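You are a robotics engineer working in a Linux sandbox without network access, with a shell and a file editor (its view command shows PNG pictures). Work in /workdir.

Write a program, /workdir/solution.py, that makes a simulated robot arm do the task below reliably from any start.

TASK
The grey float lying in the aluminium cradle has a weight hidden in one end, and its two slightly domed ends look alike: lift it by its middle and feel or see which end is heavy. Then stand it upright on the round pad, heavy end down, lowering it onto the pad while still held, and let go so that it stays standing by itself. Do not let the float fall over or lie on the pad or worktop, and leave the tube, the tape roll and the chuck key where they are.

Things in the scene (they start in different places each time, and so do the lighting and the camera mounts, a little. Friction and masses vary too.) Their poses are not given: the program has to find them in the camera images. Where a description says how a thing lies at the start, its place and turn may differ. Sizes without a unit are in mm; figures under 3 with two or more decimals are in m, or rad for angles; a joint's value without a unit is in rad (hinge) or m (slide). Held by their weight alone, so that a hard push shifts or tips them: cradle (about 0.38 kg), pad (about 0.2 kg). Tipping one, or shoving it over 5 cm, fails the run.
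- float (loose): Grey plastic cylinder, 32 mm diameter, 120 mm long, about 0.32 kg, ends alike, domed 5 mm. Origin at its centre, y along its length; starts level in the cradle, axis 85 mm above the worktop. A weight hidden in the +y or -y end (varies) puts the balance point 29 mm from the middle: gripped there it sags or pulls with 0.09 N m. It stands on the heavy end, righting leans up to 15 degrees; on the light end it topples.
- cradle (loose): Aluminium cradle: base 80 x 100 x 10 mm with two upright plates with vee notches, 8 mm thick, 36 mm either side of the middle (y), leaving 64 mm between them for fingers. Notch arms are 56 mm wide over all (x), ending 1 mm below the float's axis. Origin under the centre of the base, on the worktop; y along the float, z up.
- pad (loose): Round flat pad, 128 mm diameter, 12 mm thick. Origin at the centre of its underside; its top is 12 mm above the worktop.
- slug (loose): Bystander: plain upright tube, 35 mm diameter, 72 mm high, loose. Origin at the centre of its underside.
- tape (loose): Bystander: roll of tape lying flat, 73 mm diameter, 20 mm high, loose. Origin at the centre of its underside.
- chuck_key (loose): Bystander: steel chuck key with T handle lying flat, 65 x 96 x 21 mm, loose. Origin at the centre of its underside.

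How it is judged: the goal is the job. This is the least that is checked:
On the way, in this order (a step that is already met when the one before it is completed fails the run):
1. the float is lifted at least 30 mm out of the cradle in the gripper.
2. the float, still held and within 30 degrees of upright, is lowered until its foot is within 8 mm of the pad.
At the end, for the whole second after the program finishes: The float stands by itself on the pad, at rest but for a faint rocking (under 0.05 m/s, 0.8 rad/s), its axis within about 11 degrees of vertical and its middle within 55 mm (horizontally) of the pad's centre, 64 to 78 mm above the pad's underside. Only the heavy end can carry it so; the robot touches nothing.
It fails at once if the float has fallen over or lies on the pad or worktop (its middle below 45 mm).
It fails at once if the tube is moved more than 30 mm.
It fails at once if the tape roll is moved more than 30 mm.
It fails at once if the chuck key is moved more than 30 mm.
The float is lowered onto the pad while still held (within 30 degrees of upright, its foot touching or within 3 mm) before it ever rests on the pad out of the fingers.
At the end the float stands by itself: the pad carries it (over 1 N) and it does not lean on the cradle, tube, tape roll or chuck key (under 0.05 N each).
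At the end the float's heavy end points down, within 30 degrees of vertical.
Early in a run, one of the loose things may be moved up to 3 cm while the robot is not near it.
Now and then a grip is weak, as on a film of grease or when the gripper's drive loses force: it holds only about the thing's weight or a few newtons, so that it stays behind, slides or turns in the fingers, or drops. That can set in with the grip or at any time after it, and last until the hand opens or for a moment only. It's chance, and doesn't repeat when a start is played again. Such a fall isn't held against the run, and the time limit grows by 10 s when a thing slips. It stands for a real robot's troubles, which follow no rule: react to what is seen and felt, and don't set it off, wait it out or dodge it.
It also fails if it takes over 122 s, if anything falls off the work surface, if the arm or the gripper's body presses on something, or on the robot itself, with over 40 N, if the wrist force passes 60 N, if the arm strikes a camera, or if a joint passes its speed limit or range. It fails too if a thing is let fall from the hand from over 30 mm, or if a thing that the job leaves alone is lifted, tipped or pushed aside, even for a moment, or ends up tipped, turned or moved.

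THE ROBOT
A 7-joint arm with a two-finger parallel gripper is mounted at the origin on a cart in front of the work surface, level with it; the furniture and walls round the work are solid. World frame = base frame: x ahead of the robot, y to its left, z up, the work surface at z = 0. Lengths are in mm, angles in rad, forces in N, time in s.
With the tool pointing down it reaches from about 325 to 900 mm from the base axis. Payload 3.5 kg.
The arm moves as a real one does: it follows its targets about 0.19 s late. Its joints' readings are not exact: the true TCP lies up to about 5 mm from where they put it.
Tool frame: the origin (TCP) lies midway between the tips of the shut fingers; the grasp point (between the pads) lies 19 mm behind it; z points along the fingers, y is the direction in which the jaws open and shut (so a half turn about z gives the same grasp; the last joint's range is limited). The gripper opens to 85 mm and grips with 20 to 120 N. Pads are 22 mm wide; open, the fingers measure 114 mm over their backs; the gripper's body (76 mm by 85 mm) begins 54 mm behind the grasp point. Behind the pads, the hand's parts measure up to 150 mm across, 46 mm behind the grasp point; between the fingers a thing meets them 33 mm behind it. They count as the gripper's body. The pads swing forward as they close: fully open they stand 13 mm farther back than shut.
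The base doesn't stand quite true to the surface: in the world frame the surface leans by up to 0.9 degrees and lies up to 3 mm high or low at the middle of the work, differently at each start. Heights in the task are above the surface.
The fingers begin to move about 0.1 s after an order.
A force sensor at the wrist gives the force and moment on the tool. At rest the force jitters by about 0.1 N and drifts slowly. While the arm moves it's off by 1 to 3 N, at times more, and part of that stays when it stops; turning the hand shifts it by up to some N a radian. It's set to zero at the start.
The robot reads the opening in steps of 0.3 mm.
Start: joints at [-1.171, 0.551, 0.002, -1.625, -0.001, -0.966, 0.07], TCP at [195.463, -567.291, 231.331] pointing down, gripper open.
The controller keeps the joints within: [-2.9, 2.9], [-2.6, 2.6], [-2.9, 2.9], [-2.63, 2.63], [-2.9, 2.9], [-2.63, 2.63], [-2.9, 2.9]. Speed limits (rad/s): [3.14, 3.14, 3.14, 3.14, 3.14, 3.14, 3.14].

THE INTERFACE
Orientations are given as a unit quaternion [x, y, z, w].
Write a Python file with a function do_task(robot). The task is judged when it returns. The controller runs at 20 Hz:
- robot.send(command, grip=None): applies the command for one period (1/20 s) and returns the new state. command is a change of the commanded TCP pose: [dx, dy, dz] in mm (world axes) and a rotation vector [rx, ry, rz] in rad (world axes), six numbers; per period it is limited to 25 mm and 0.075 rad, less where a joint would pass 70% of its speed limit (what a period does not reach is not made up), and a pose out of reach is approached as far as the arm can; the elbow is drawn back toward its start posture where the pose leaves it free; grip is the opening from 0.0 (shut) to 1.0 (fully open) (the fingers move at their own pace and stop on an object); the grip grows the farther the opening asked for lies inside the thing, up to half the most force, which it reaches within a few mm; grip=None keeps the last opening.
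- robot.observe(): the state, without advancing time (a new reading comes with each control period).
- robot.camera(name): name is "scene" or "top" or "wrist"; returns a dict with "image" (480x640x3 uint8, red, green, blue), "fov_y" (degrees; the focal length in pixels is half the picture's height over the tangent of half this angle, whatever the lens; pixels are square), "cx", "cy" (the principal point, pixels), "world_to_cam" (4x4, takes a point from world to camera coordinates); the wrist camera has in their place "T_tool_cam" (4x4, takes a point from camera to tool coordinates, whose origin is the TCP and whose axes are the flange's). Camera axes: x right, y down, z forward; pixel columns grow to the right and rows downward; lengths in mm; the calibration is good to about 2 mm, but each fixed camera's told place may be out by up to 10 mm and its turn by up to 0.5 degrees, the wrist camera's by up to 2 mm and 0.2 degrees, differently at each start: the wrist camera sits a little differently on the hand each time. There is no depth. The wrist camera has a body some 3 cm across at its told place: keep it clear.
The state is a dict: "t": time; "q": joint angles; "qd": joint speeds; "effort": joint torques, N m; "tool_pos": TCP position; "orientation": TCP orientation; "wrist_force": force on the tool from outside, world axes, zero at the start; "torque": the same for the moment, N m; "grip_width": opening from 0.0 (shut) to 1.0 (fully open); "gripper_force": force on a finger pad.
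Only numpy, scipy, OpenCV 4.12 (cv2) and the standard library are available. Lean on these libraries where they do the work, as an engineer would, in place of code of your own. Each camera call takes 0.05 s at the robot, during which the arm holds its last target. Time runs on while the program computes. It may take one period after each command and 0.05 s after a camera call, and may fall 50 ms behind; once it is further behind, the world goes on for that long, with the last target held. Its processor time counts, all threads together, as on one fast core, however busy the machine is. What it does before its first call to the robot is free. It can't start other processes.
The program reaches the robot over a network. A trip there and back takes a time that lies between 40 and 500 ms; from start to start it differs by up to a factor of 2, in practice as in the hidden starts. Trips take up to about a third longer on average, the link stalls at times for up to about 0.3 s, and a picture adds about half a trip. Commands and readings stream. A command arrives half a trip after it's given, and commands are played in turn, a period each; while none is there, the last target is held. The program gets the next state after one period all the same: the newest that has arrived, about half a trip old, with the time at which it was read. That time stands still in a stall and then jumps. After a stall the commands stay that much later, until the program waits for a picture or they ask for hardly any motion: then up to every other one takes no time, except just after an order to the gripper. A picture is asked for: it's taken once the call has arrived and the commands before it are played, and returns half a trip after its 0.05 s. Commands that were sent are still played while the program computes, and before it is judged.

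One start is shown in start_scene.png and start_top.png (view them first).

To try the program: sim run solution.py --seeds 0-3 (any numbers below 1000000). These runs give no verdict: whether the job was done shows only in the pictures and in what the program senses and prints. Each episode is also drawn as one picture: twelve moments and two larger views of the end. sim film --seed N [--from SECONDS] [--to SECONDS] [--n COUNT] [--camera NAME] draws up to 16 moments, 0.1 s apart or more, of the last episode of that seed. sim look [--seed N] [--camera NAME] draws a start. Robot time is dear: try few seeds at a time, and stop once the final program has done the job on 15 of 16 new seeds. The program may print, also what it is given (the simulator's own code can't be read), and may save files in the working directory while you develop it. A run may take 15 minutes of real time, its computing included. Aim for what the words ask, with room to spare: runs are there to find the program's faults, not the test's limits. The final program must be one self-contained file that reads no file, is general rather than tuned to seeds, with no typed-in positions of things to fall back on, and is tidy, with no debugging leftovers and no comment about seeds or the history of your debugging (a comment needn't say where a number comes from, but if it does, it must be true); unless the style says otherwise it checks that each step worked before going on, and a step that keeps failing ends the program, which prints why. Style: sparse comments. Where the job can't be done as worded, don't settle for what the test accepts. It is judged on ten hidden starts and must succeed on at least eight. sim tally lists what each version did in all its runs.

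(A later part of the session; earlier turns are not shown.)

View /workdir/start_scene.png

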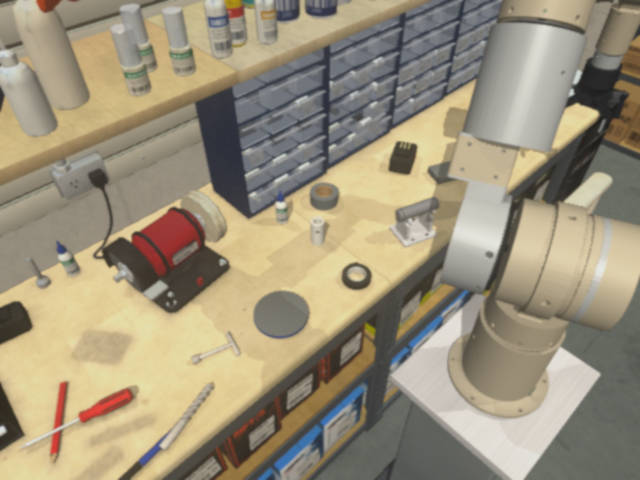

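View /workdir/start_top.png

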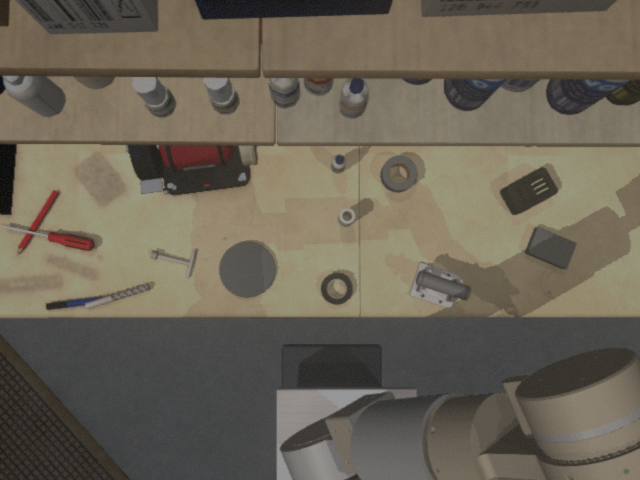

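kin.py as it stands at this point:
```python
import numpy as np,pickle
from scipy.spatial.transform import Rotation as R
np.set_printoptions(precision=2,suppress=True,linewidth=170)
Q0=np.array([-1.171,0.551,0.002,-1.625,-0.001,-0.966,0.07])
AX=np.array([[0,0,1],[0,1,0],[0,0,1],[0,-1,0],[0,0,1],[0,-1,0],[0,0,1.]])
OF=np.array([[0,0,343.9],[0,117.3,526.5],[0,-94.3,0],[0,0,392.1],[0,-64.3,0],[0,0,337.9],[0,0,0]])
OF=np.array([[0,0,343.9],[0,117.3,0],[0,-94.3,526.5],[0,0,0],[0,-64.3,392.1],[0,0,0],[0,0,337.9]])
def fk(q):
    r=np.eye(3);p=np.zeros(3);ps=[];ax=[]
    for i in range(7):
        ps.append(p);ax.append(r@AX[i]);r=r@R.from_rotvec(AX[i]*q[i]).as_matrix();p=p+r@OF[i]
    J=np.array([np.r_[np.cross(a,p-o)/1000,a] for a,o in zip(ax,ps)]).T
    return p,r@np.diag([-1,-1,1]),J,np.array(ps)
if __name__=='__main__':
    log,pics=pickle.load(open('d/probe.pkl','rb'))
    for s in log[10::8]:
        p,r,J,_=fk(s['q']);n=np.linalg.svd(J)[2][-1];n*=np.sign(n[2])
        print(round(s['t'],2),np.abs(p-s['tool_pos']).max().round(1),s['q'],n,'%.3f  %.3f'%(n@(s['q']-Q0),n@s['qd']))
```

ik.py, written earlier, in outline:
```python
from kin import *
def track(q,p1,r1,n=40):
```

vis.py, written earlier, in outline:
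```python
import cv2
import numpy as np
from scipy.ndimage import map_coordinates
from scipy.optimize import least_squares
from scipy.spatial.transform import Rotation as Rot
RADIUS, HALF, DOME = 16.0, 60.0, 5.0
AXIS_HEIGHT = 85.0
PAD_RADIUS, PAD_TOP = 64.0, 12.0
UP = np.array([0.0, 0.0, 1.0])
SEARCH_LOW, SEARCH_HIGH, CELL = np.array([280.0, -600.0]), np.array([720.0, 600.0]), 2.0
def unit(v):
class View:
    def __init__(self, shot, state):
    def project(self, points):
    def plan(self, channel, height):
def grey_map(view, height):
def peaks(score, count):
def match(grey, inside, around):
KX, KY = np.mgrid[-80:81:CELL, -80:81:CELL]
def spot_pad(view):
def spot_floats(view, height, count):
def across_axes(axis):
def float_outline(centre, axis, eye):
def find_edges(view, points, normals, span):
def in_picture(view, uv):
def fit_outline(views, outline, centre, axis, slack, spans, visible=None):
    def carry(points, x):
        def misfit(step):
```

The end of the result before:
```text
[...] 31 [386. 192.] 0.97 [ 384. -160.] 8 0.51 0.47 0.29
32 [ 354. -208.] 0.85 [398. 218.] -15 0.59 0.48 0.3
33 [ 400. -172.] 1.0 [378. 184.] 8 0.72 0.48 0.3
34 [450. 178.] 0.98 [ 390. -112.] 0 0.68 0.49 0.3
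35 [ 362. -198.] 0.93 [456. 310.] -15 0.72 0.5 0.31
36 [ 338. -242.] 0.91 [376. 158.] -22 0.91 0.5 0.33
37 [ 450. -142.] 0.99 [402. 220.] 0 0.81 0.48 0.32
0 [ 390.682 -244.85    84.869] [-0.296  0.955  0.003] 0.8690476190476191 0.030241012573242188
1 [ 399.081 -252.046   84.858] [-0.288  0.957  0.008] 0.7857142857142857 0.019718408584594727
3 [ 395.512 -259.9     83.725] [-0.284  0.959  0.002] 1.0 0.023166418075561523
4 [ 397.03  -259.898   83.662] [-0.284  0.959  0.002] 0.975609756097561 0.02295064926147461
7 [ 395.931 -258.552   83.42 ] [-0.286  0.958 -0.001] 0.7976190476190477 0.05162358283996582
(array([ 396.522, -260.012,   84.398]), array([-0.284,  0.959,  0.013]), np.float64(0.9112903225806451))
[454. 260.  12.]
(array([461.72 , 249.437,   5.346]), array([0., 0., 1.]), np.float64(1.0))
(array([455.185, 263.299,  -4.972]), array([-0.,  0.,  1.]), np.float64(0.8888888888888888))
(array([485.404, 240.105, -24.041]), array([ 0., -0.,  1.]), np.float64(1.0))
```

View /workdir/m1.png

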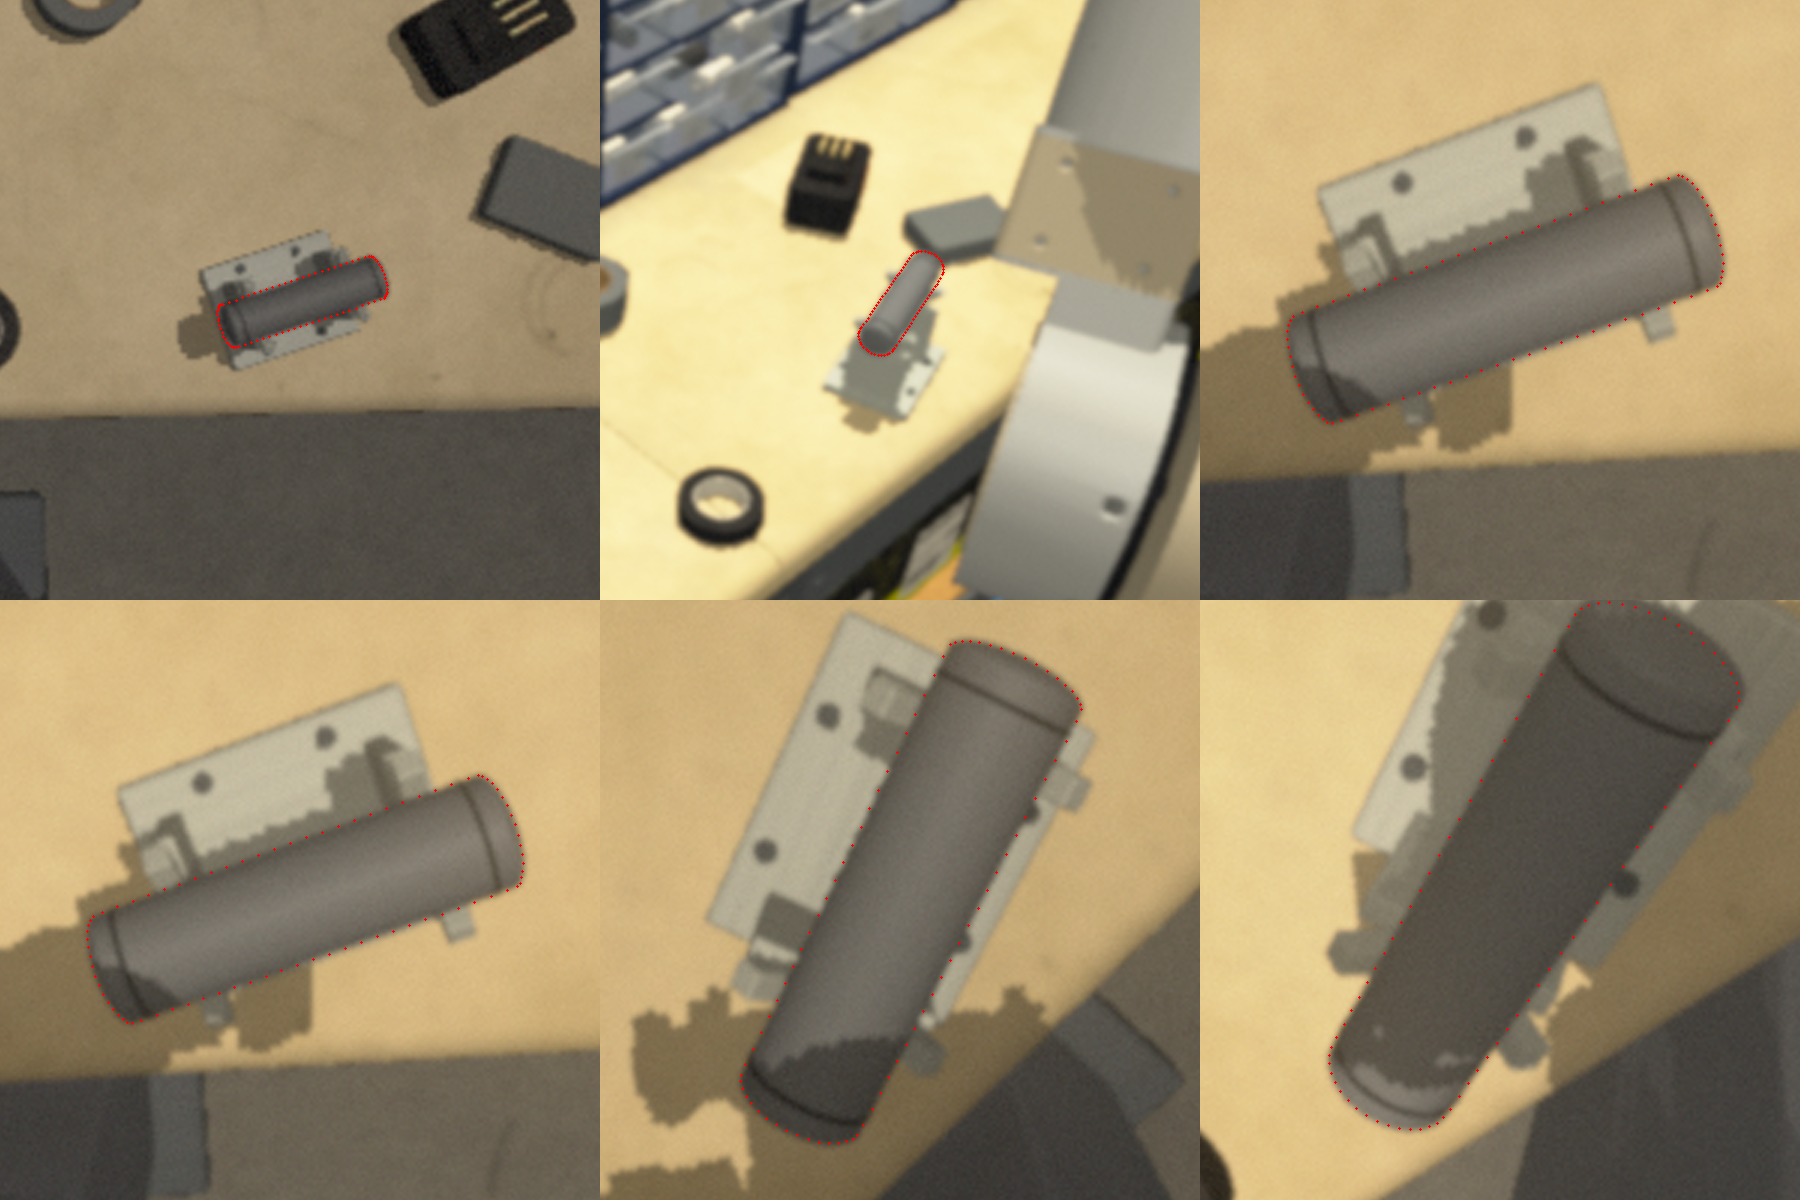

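```bash
cd /workdir; cat > ik2.py <<'E'
from kin import *
from ik import ori
LIM=np.array([2.9,2.6,2.9,2.63,2.9,2.63,2.9]);G=np.array([0,1,1,1,1,1,0])*0.6
def track(q,p1,r1,T=3,hold=2):
    p0,r0,_,_=fk(q);rv=R.from_matrix(r1@r0.T).as_rotvec();m=9;n=int(T*5)
    for u in np.r_[np.linspace(0,1,n+1)[1:],np.ones(hold*5)]:
        pt=p0+(p1-p0)*u;rt=R.from_rotvec(rv*u).as_matrix()@r0
        for k in range(2):
            p,r,J,ps=fk(q);e=np.r_[(pt-p)/1000,R.from_matrix(rt@r.T).as_rotvec()]
            Ji=np.linalg.pinv(J);q=q+Ji@e+(np.eye(7)-Ji@J)@(G*(Q0-q))*0.1
        m=min(m,(LIM-np.abs(q)).min())
    return q,round(m,2),ps,np.linalg.svd(J)[1][-1].round(2)
if __name__=='__main__':
  for fx,fy in ((360,-140),(440,-280),(360,140),(440,280)):
   for yaw in (-0.65,0,0.65):
    for hs in (1,-1):
      for cam in (1,-1):
        out=[]
        for roll in (-0.35,0,0.35):
            az=hs*np.pi/2+yaw;h=np.array([np.cos(az),np.sin(az),0])
            q,*_=track(Q0,np.array([fx,fy,200.]),ori(0,0),hold=0);a=hs*cam*np.pi/2+yaw
            q,*_=track(q,np.array([fx,fy,170.]),ori(a,0),hold=0)
            r=R.from_rotvec(h*hs*roll).as_matrix()@ori(a,-cam*np.radians(30));q,m,ps,sv=track(q,np.array([fx,fy,85.])+16*r[:,2],r,hold=3)
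            out.append(f"m{m:5.2f} sv{sv:.2f} q4 {q[3]:.2f} q7 {q[6]:5.2f} w{ps[5][:2].round()}")
        print((fx,fy),yaw,'Hout' if hs*fy>0 else 'Hin ','camH' if cam>0 else 'camL',' | '.join(out))
  for px,py in ((340,140),(470,290),(340,-140),(470,-290)):
   for cam in (1,-1):
    for d in (-40,-20,0,20,40):
        az=np.sign(py)*np.radians(90+d)
        a=az if cam>0 else az-np.sign(py)*np.pi
        q,*_=track(Q0,np.array([px,py,200.]),ori(0,0),hold=0);q,*_=track(q,np.array([px,py,200.]),ori(a,0),hold=0)
        r=ori(a,cam*np.radians(60));q,m,ps,sv=track(q,np.array([px,py,72.])+16*r[:,2],r,hold=5)
        print((px,py),cam,d,m,sv,q,ps[3].round(),ps[5].round())
E
python3 ik2.py
```

```text
(360, -140) -0.65 Hin  camH m-0.19 sv0.12 q4 -2.82 q7 -1.54 w[ 186. -210.] | m 0.30 sv0.13 q4 -2.28 q7 -2.53 w[ 263. -268.] | m 0.38 sv0.24 q4 -2.07 q7 -1.97 w[ 339. -326.]
(360, -140) -0.65 Hin  camL m 0.13 sv0.11 q4 -2.37 q7 -0.57 w[ 186. -210.] | m 0.35 sv0.13 q4 -2.25 q7  0.56 w[ 263. -268.] | m 0.52 sv0.23 q4 -2.06 q7  1.14 w[ 339. -326.]
(360, -140) -0.65 Hout camH m 0.41 sv0.21 q4 -2.20 q7  2.49 w[381.  46.] | m 0.52 sv0.24 q4 -2.08 q7  2.38 w[457. -12.] | m 0.54 sv0.26 q4 -1.91 q7  2.16 w[534. -70.]
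(360, -140) -0.65 Hout camL m 0.34 sv0.21 q4 -2.22 q7 -0.56 w[381.  46.] | m 0.38 sv0.23 q4 -2.10 q7 -0.67 w[457. -12.] | m 0.39 sv0.25 q4 -1.93 q7 -0.93 w[534. -70.]
(360, -140) 0 Hin  camH m-0.34 sv0.17 q4 -2.22 q7 -3.24 w[ 264. -301.] | m 0.33 sv0.24 q4 -2.07 q7 -2.57 w[ 360. -301.] | m 0.37 sv0.26 q4 -1.90 q7 -2.14 w[ 456. -301.]
(360, -140) 0 Hin  camL m 0.39 sv0.17 q4 -2.20 q7 -0.14 w[ 264. -301.] | m 0.49 sv0.24 q4 -2.06 q7  0.54 w[ 360. -301.] | m 0.51 sv0.26 q4 -1.89 q7  0.97 w[ 456. -301.]
(360, -140) 0 Hout camH m 0.16 sv0.12 q4 -2.47 q7  1.48 w[264.  21.] | m 0.38 sv0.20 q4 -2.25 q7  1.62 w[360.  21.] | m 0.49 sv0.23 q4 -2.09 q7  1.78 w[456.  21.]
(360, -140) 0 Hout camL m 0.15 sv0.12 q4 -2.47 q7 -1.62 w[264.  21.] | m 0.31 sv0.20 q4 -2.27 q7 -1.44 w[360.  21.] | m 0.35 sv0.22 q4 -2.12 q7 -1.26 w[456.  21.]
(360, -140) 0.65 Hin  camH m-0.36 sv0.25 q4 -2.00 q7 -3.26 w[ 381. -326.] | m 0.09 sv0.26 q4 -1.94 q7 -2.81 w[ 457. -268.] | m 0.35 sv0.26 q4 -1.83 q7 -2.43 w[ 534. -210.]
(360, -140) 0.65 Hin  camL m 0.47 sv0.25 q4 -1.99 q7 -0.14 w[ 381. -326.] | m 0.47 sv0.26 q4 -1.93 q7  0.31 w[ 457. -268.] | m 0.48 sv0.26 q4 -1.82 q7  0.69 w[ 534. -210.]
(360, -140) 0.65 Hout camH m-0.20 sv0.09 q4 -2.82 q7  0.69 w[186. -70.] | m 0.12 sv0.12 q4 -2.50 q7  0.65 w[263. -12.] | m 0.33 sv0.19 q4 -2.28 q7  0.93 w[339.  46.]
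(360, -140) 0.65 Hout camL m-0.19 sv0.09 q4 -2.81 q7 -2.44 w[186. -70.] | m 0.11 sv0.12 q4 -2.51 q7 -2.46 w[263. -12.] | m 0.27 sv0.19 q4 -2.30 q7 -2.15 w[339.  46.]
(440, -280) -0.65 Hin  camH m 0.27 sv0.13 q4 -2.24 q7 -2.63 w[ 266. -350.] | m 0.67 sv0.23 q4 -1.92 q7 -2.16 w[ 343. -408.] | m 0.70 sv0.24 q4 -1.68 q7 -1.78 w[ 419. -466.]
(440, -280) -0.65 Hin  camL m 0.45 sv0.11 q4 -2.13 q7  0.18 w[ 266. -350.] | m 0.73 sv0.22 q4 -1.90 q7  0.95 w[ 343. -408.] | m 0.85 sv0.24 q4 -1.67 q7  1.34 w[ 419. -466.]
(440, -280) -0.65 Hout camH m 0.63 sv0.24 q4 -1.98 q7  2.27 w[461. -94.] | m 0.68 sv0.24 q4 -1.83 q7  2.22 w[ 537. -152.] | m 0.85 sv0.24 q4 -1.61 q7  2.02 w[ 614. -210.]
(440, -280) -0.65 Hout camL m 0.60 sv0.24 q4 -2.00 q7 -0.79 w[461. -94.] | m 0.69 sv0.23 q4 -1.85 q7 -0.85 w[ 537. -152.] | m 0.70 sv0.24 q4 -1.62 q7 -1.09 w[ 614. -210.]
(440, -280) 0 Hin  camH m 0.01 sv0.24 q4 -1.86 q7 -2.89 w[ 344. -441.] | m 0.47 sv0.25 q4 -1.69 q7 -2.43 w[ 440. -441.] | m 0.68 sv0.23 q4 -1.49 q7 -2.10 w[ 536. -441.]
(440, -280) 0 Hin  camL m 0.76 sv0.24 q4 -1.84 q7  0.22 w[ 344. -441.] | m 0.81 sv0.25 q4 -1.68 q7  0.69 w[ 440. -441.] | m 0.83 sv0.23 q4 -1.48 q7  1.03 w[ 536. -441.]
(440, -280) 0 Hout camH m 0.39 sv0.16 q4 -2.23 q7  1.12 w[ 344. -119.] | m 0.61 sv0.24 q4 -2.02 q7  1.40 w[ 440. -119.] | m 0.77 sv0.23 q4 -1.86 q7  1.61 w[ 536. -119.]
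(440, -280) 0 Hout camL m 0.38 sv0.16 q4 -2.24 q7 -1.97 w[ 344. -119.] | m 0.56 sv0.24 q4 -2.04 q7 -1.66 w[ 440. -119.] | m 0.65 sv0.22 q4 -1.88 q7 -1.45 w[ 536. -119.]
(440, -280) 0.65 Hin  camH m-0.23 sv0.24 q4 -1.61 q7 -3.13 w[ 461. -466.] | m 0.11 sv0.23 q4 -1.55 q7 -2.79 w[ 537. -408.] | m 0.40 sv0.22 q4 -1.45 q7 -2.50 w[ 614. -350.]
(440, -280) 0.65 Hin  camL m 0.79 sv0.24 q4 -1.60 q7 -0.00 w[ 461. -466.] | m 0.80 sv0.23 q4 -1.54 q7  0.33 w[ 537. -408.] | m 0.80 sv0.22 q4 -1.44 q7  0.63 w[ 614. -350.]
(440, -280) 0.65 Hout camH m 0.12 sv0.19 q4 -2.49 q7  0.37 w[ 266. -210.] | m 0.38 sv0.16 q4 -2.24 q7  0.33 w[ 343. -152.] | m 0.55 sv0.22 q4 -2.07 q7  0.65 w[419. -94.]
(440, -280) 0.65 Hout camL m 0.14 sv0.19 q4 -2.49 q7 -2.74 w[ 266. -210.] | m 0.15 sv0.17 q4 -2.24 q7 -2.75 w[ 343. -152.] | m 0.44 sv0.23 q4 -2.08 q7 -2.42 w[419. -94.]
(360, 140) -0.65 Hout camH m-0.19 sv0.09 q4 -2.82 q7 -0.60 w[186.  70.] | m-0.17 sv0.13 q4 -2.78 q7 -0.60 w[263.  12.] | m 0.21 sv0.10 q4 -2.32 q7 -2.21 w[339. -46.]
(360, 140) -0.65 Hout camL m-0.21 sv0.09 q4 -2.82 q7  2.53 w[186.  70.] | m-0.18 sv0.13 q4 -2.79 q7  2.49 w[263.  12.] | m 0.28 sv0.11 q4 -2.29 q7  0.91 w[339. -46.]
(360, 140) -0.65 Hin  camH m-0.34 sv0.25 q4 -1.99 q7  3.24 w[381. 326.] | m 0.03 sv0.26 q4 -1.93 q7  2.87 w[457. 268.] | m 0.35 sv0.26 q4 -1.82 q7  2.55 w[534. 210.]
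(360, 140) -0.65 Hin  camL m 0.37 sv0.24 q4 -2.01 q7  0.16 w[381. 326.] | m 0.38 sv0.26 q4 -1.94 q7 -0.24 w[457. 268.] | m 0.39 sv0.26 q4 -1.83 q7 -0.57 w[534. 210.]
(360, 140) 0 Hout camH m-0.22 sv0.12 q4 -2.82 q7 -1.38 w[264. -21.] | m 0.24 sv0.11 q4 -2.32 q7 -2.54 w[360. -21.] | m 0.35 sv0.22 q4 -2.10 q7 -1.96 w[456. -21.]
(360, 140) 0 Hout camL m-0.23 sv0.12 q4 -2.83 q7  1.70 w[264. -21.] | m 0.30 sv0.12 q4 -2.29 q7  0.53 w[360. -21.] | m 0.47 sv0.22 q4 -2.09 q7  1.16 w[456. -21.]
(360, 140) 0 Hin  camH m 0.25 sv0.22 q4 -2.18 q7  2.65 w[264. 301.] | m 0.42 sv0.24 q4 -2.07 q7  2.48 w[360. 301.] | m 0.49 sv0.26 q4 -1.90 q7  2.22 w[456. 301.]
(360, 140) 0 Hin  camL m 0.32 sv0.21 q4 -2.20 q7 -0.39 w[264. 301.] | m 0.34 sv0.23 q4 -2.09 q7 -0.59 w[360. 301.] | m 0.36 sv0.26 q4 -1.91 q7 -0.88 w[456. 301.]
(360, 140) 0.65 Hout camH m-0.36 sv0.15 q4 -2.26 q7 -3.26 w[381. -46.] | m 0.32 sv0.23 q4 -2.10 q7 -2.54 w[457.  12.] | m 0.34 sv0.26 q4 -1.92 q7 -2.10 w[534.  70.]
(360, 140) 0.65 Hout camL m 0.34 sv0.15 q4 -2.24 q7 -0.16 w[381. -46.] | m 0.45 sv0.23 q4 -2.09 q7  0.57 w[457.  12.] | m 0.46 sv0.26 q4 -1.91 q7  1.02 w[534.  70.]
(360, 140) 0.65 Hin  camH m 0.21 sv0.13 q4 -2.42 q7  1.62 w[186. 210.] | m 0.38 sv0.21 q4 -2.23 q7  1.78 w[263. 268.] | m 0.45 sv0.23 q4 -2.07 q7  1.88 w[339. 326.]
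(360, 140) 0.65 Hin  camL m 0.18 sv0.14 q4 -2.43 q7 -1.47 w[186. 210.] | m 0.29 sv0.21 q4 -2.25 q7 -1.27 w[263. 268.] | m 0.32 sv0.23 q4 -2.10 q7 -1.18 w[339. 326.]
(440, 280) -0.65 Hout camH m 0.26 sv0.16 q4 -2.37 q7 -0.46 w[266. 210.] | m 0.19 sv0.19 q4 -2.44 q7 -0.45 w[343. 152.] | m 0.33 sv0.14 q4 -2.30 q7 -1.21 w[419.  94.]
(440, 280) -0.65 Hout camL m 0.24 sv0.16 q4 -2.37 q7  2.65 w[266. 210.] | m 0.19 sv0.20 q4 -2.44 q7  2.60 w[343. 152.] | m 0.28 sv0.09 q4 -2.15 q7  1.38 w[419.  94.]
(440, 280) -0.65 Hin  camH m-0.42 sv0.24 q4 -1.59 q7  3.32 w[461. 466.] | m-0.10 sv0.23 q4 -1.54 q7  3.00 w[537. 408.] | m 0.16 sv0.22 q4 -1.44 q7  2.74 w[614. 350.]
(440, 280) -0.65 Hin  camL m 0.69 sv0.23 q4 -1.60 q7  0.20 w[461. 466.] | m 0.70 sv0.23 q4 -1.55 q7 -0.12 w[537. 408.] | m 0.70 sv0.22 q4 -1.45 q7 -0.39 w[614. 350.]
(440, 280) 0 Hout camH m 0.11 sv0.18 q4 -2.52 q7 -1.16 w[344. 119.] | m 0.42 sv0.15 q4 -2.16 q7 -1.88 w[440. 119.] | m 0.64 sv0.23 q4 -1.88 q7 -1.62 w[536. 119.]
(440, 280) 0 Hout camL m 0.11 sv0.18 q4 -2.52 q7  1.90 w[344. 119.] | m 0.49 sv0.14 q4 -2.11 q7  1.11 w[440. 119.] | m 0.75 sv0.23 q4 -1.87 q7  1.49 w[536. 119.]
(440, 280) 0 Hin  camH m-0.01 sv0.23 q4 -1.83 q7  2.91 w[344. 441.] | m 0.32 sv0.24 q4 -1.68 q7  2.58 w[440. 441.] | m 0.58 sv0.23 q4 -1.48 q7  2.32 w[536. 441.]
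(440, 280) 0 Hin  camL m 0.64 sv0.23 q4 -1.86 q7 -0.15 w[344. 441.] | m 0.66 sv0.24 q4 -1.70 q7 -0.52 w[440. 441.] | m 0.67 sv0.23 q4 -1.49 q7 -0.80 w[536. 441.]
(440, 280) 0.65 Hout camH m 0.15 sv0.16 q4 -2.12 q7 -2.75 w[461.  94.] | m 0.61 sv0.24 q4 -1.86 q7 -2.20 w[537. 152.] | m 0.63 sv0.24 q4 -1.63 q7 -1.84 w[614. 210.]
(440, 280) 0.65 Hout camL m 0.52 sv0.16 q4 -2.07 q7  0.27 w[461.  94.] | m 0.75 sv0.24 q4 -1.85 q7  0.91 w[537. 152.] | m 0.78 sv0.24 q4 -1.62 q7  1.28 w[614. 210.]
(440, 280) 0.65 Hin  camH m 0.58 sv0.23 q4 -2.04 q7  2.01 w[266. 350.] | m 0.73 sv0.23 q4 -1.89 q7  2.10 w[343. 408.] | m 0.77 sv0.24 q4 -1.68 q7  1.94 w[419. 466.]
(440, 280) 0.65 Hin  camL m 0.52 sv0.23 q4 -2.06 q7 -1.05 w[266. 350.] | m 0.61 sv0.22 q4 -1.92 q7 -0.95 w[343. 408.] | m 0.63 sv0.24 q4 -1.69 q7 -1.16 w[419. 466.]
(340, 140) 1 -40 0.4 0.25 [ 0.67  1.09 -0.01 -1.66 -0.18 -1.43 -0.09] [352. 305. 590.] [519. 354. 233.]
(340, 140) 1 -20 0.37 0.25 [ 0.88  1.09 -0.11 -1.76 -0.29 -1.29 -0.21] [276. 372. 596.] [435. 402. 233.]
(340, 140) 1 0 0.35 0.25 [ 1.11  1.11 -0.23 -1.91 -0.41 -1.07 -0.28] [183. 424. 598.] [340. 419. 233.]
(340, 140) 1 20 0.31 0.22 [ 1.36  1.17 -0.38 -2.08 -0.54 -0.78 -0.3 ] [ 69. 466. 584.] [245. 402. 233.]
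(340, 140) 1 40 0.23 0.2 [ 1.72  1.45 -0.7  -2.2  -0.27 -0.3  -0.65] [-123.  502.  468.] [161. 354. 233.]
(340, 140) -1 -40 -0.15 0.25 [ 0.67  1.09 -0.02 -1.66 -0.17 -1.43  3.05] [350. 308. 590.] [519. 354. 233.]
(340, 140) -1 -20 -0.02 0.25 [ 0.89  1.1  -0.13 -1.76 -0.29 -1.28  2.92] [272. 375. 594.] [435. 402. 233.]
(340, 140) -1 0 0.06 0.25 [ 1.12  1.12 -0.25 -1.9  -0.39 -1.07  2.84] [177. 429. 595.] [340. 419. 233.]
(340, 140) -1 20 0.13 0.22 [ 1.4   1.2  -0.43 -2.06 -0.47 -0.75  2.77] [ 50. 475. 572.] [245. 402. 233.]
(340, 140) -1 40 0.33 0.21 [ 1.74  1.47 -0.72 -2.19 -0.18 -0.31  2.41] [-130.  503.  458.] [161. 354. 233.]
(470, 290) 1 -40 0.7 0.16 [ 0.64  1.28  0.16 -0.99 -0.25 -1.93 -0.05] [393. 324. 479.] [649. 504. 233.]
(470, 290) 1 -20 0.81 0.18 [ 0.82  1.26  0.01 -1.12 -0.36 -1.76 -0.27] [328. 381. 502.] [565. 552. 233.]
(470, 290) 1 0 0.77 0.21 [ 0.99  1.23 -0.13 -1.31 -0.45 -1.51 -0.43] [249. 425. 531.] [470. 569. 233.]
(470, 290) 1 20 0.74 0.23 [ 1.17  1.21 -0.28 -1.54 -0.57 -1.19 -0.51] [162. 456. 555.] [375. 552. 233.]
(470, 290) 1 40 0.69 0.21 [ 1.37  1.23 -0.46 -1.79 -0.72 -0.8  -0.49] [ 63. 480. 558.] [291. 504. 233.]
(470, 290) -1 -40 -0.19 0.16 [ 0.64  1.28  0.16 -0.99 -0.25 -1.93  3.09] [393. 325. 478.] [649. 504. 233.]
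(470, 290) -1 -20 0.03 0.18 [ 0.82  1.27  0.01 -1.11 -0.36 -1.76  2.87] [327. 382. 502.] [565. 552. 233.]
(470, 290) -1 0 0.19 0.21 [ 1.    1.24 -0.14 -1.31 -0.45 -1.51  2.71] [247. 427. 530.] [470. 569. 233.]
(470, 290) -1 20 0.28 0.23 [ 1.18  1.22 -0.29 -1.54 -0.55 -1.18  2.62] [158. 459. 553.] [375. 552. 233.]
(470, 290) -1 40 0.31 0.22 [ 1.4   1.27 -0.52 -1.77 -0.65 -0.77  2.59] [ 45. 488. 545.] [291. 504. 233.]
(340, -140) 1 -40 0.48 0.25 [-0.68  1.03  0.23 -1.66  0.17 -1.45  0.31] [ 377. -271.  595.] [ 519. -354.  233.]
(340, -140) 1 -20 0.48 0.26 [-0.86  1.    0.27 -1.75  0.31 -1.33  0.39] [ 317. -331.  606.] [ 435. -402.  233.]
(340, -140) 1 0 0.48 0.26 [-1.04  0.97  0.3  -1.88  0.48 -1.17  0.42] [ 253. -374.  618.] [ 340. -419.  233.]
(340, -140) 1 20 0.47 0.24 [-1.19  0.95  0.3  -2.04  0.7  -0.99  0.35] [ 190. -403.  627.] [ 245. -402.  233.]
(340, -140) 1 40 0.36 0.19 [-1.31  0.97  0.24 -2.19  1.04 -0.87  0.11] [ 141. -425.  623.] [ 161. -354.  233.]
(340, -140) -1 -40 0.07 0.25 [-0.68  1.03  0.23 -1.66  0.16 -1.45 -2.83] [ 376. -273.  595.] [ 519. -354.  233.]
(340, -140) -1 -20 0.16 0.26 [-0.87  1.    0.28 -1.75  0.31 -1.33 -2.74] [ 316. -332.  605.] [ 435. -402.  233.]
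(340, -140) -1 0 0.18 0.26 [-1.04  0.97  0.31 -1.89  0.47 -1.16 -2.72] [ 251. -375.  618.] [ 340. -419.  233.]
(340, -140) -1 20 0.11 0.24 [-1.2   0.95  0.31 -2.04  0.7  -0.99 -2.79] [ 188. -405.  626.] [ 245. -402.  233.]
(340, -140) -1 40 -0.12 0.19 [-1.32  0.97  0.25 -2.2   1.03 -0.86 -3.02] [ 138. -426.  623.] [ 161. -354.  233.]
(470, -290) 1 -40 0.7 0.16 [-0.77  1.25  0.38 -1.    0.   -1.92  0.43] [ 386. -335.  478.] [ 649. -504.  233.]
(470, -290) 1 -20 0.87 0.18 [-0.94  1.19  0.44 -1.14  0.16 -1.75  0.61] [ 324. -387.  502.] [ 565. -552.  233.]
(470, -290) 1 0 0.93 0.21 [-1.09  1.12  0.47 -1.33  0.31 -1.51  0.73] [ 259. -420.  535.] [ 470. -569.  233.]
(470, -290) 1 20 0.92 0.23 [-1.22  1.05  0.47 -1.54  0.5  -1.24  0.75] [ 196. -437.  569.] [ 375. -552.  233.]
(470, -290) 1 40 0.82 0.23 [-1.32  0.99  0.46 -1.77  0.76 -0.97  0.67] [ 145. -441.  597.] [ 291. -504.  233.]
(470, -290) -1 -40 0.18 0.16 [-0.78  1.25  0.39 -1.    0.   -1.92 -2.71] [ 385. -336.  478.] [ 649. -504.  233.]
(470, -290) -1 -20 0.37 0.18 [-0.94  1.19  0.44 -1.14  0.16 -1.75 -2.52] [ 324. -387.  502.] [ 565. -552.  233.]
(470, -290) -1 0 0.49 0.21 [-1.09  1.12  0.47 -1.33  0.31 -1.51 -2.41] [ 258. -421.  535.] [ 470. -569.  233.]
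(470, -290) -1 20 0.52 0.23 [-1.22  1.05  0.48 -1.55  0.49 -1.24 -2.38] [ 195. -438.  568.] [ 375. -552.  233.]
(470, -290) -1 40 0.44 0.23 [-1.33  0.99  0.48 -1.77  0.75 -0.96 -2.46] [ 142. -443.  596.] [ 291. -504.  233.]
```

```bash
cd /workdir; python3 -c "
import cv2,numpy as np
a=cv2.imread('d/p0.png')[40:200,180:420];b=cv2.imread('d/p1.png')[20:180,120:360]
cv2.imwrite('m1.png',np.hstack([cv2.resize(x,None,fx=4,fy=4,interpolation=cv2.INTER_CUBIC) for x in (a,b)]))"
```

View /workdir/m1.png

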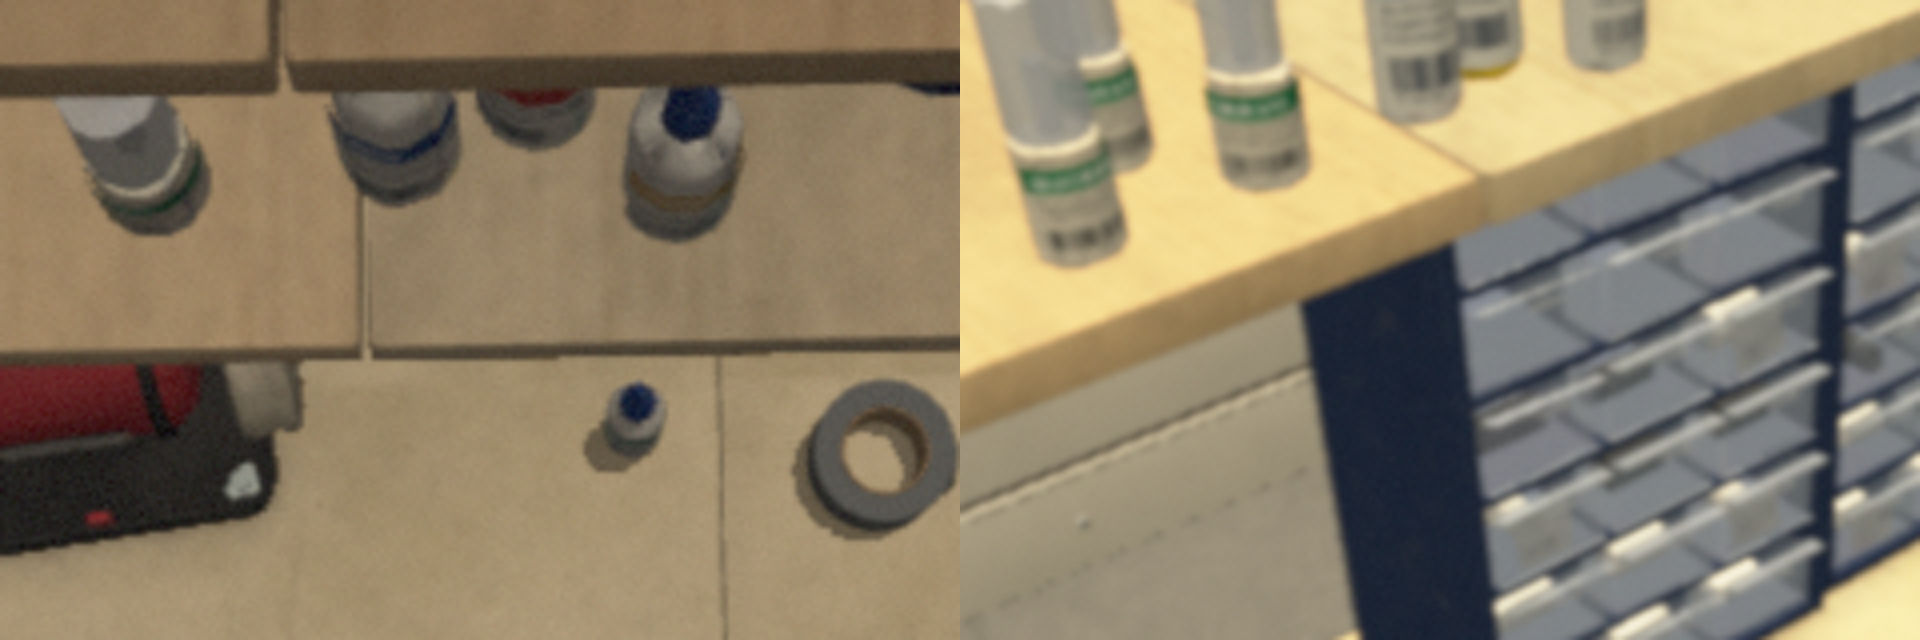

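```bash
cd /workdir; cat > t3.py <<'E'
from vis import *
import pickle
log,pics=pickle.load(open('d/probe.pkl','rb'));V=[View(c,s) for n,c,s in pics]
def tri(a,b):
    r=least_squares(lambda p:np.r_[V[0].project(p)-a,V[1].project(p)-b],[600,100,400.]);print(r.x.round(),r.fun.round(1))
tri([180+366/4,40+346/4],[120+520/4,20+176/4])
print(V[0].eye,V[1].eye)
for z in (700,750,800,850):
    print(z,least_squares(lambda p:V[0].project(np.r_[p,z])-[250,40+92/4],[600,100.]).x)
print(least_squares(lambda p:V[1].project(np.r_[p,0])-[120+(1830-960)/4,20+600/4],[600,100.]).x)
print(least_squares(lambda p:V[0].project(np.r_[p,0])-[320,300],[600,100.]).x)
E
python3 t3.py
```

```text
[599. 148. 497.] [-0.2 -0.2  0.3  0. ]
[ 413.22749463   87.21033136 1385.84193541] [-89.15237131 611.66782091 906.03149415]
700 [628.86359282 157.16928012]
750 [613.14305379 152.06905621]
800 [597.42251477 146.9688323 ]
850 [581.70197575 141.86860839]
[ 725.88593277 -212.74414502]
[306.59161635  79.29078591]
```

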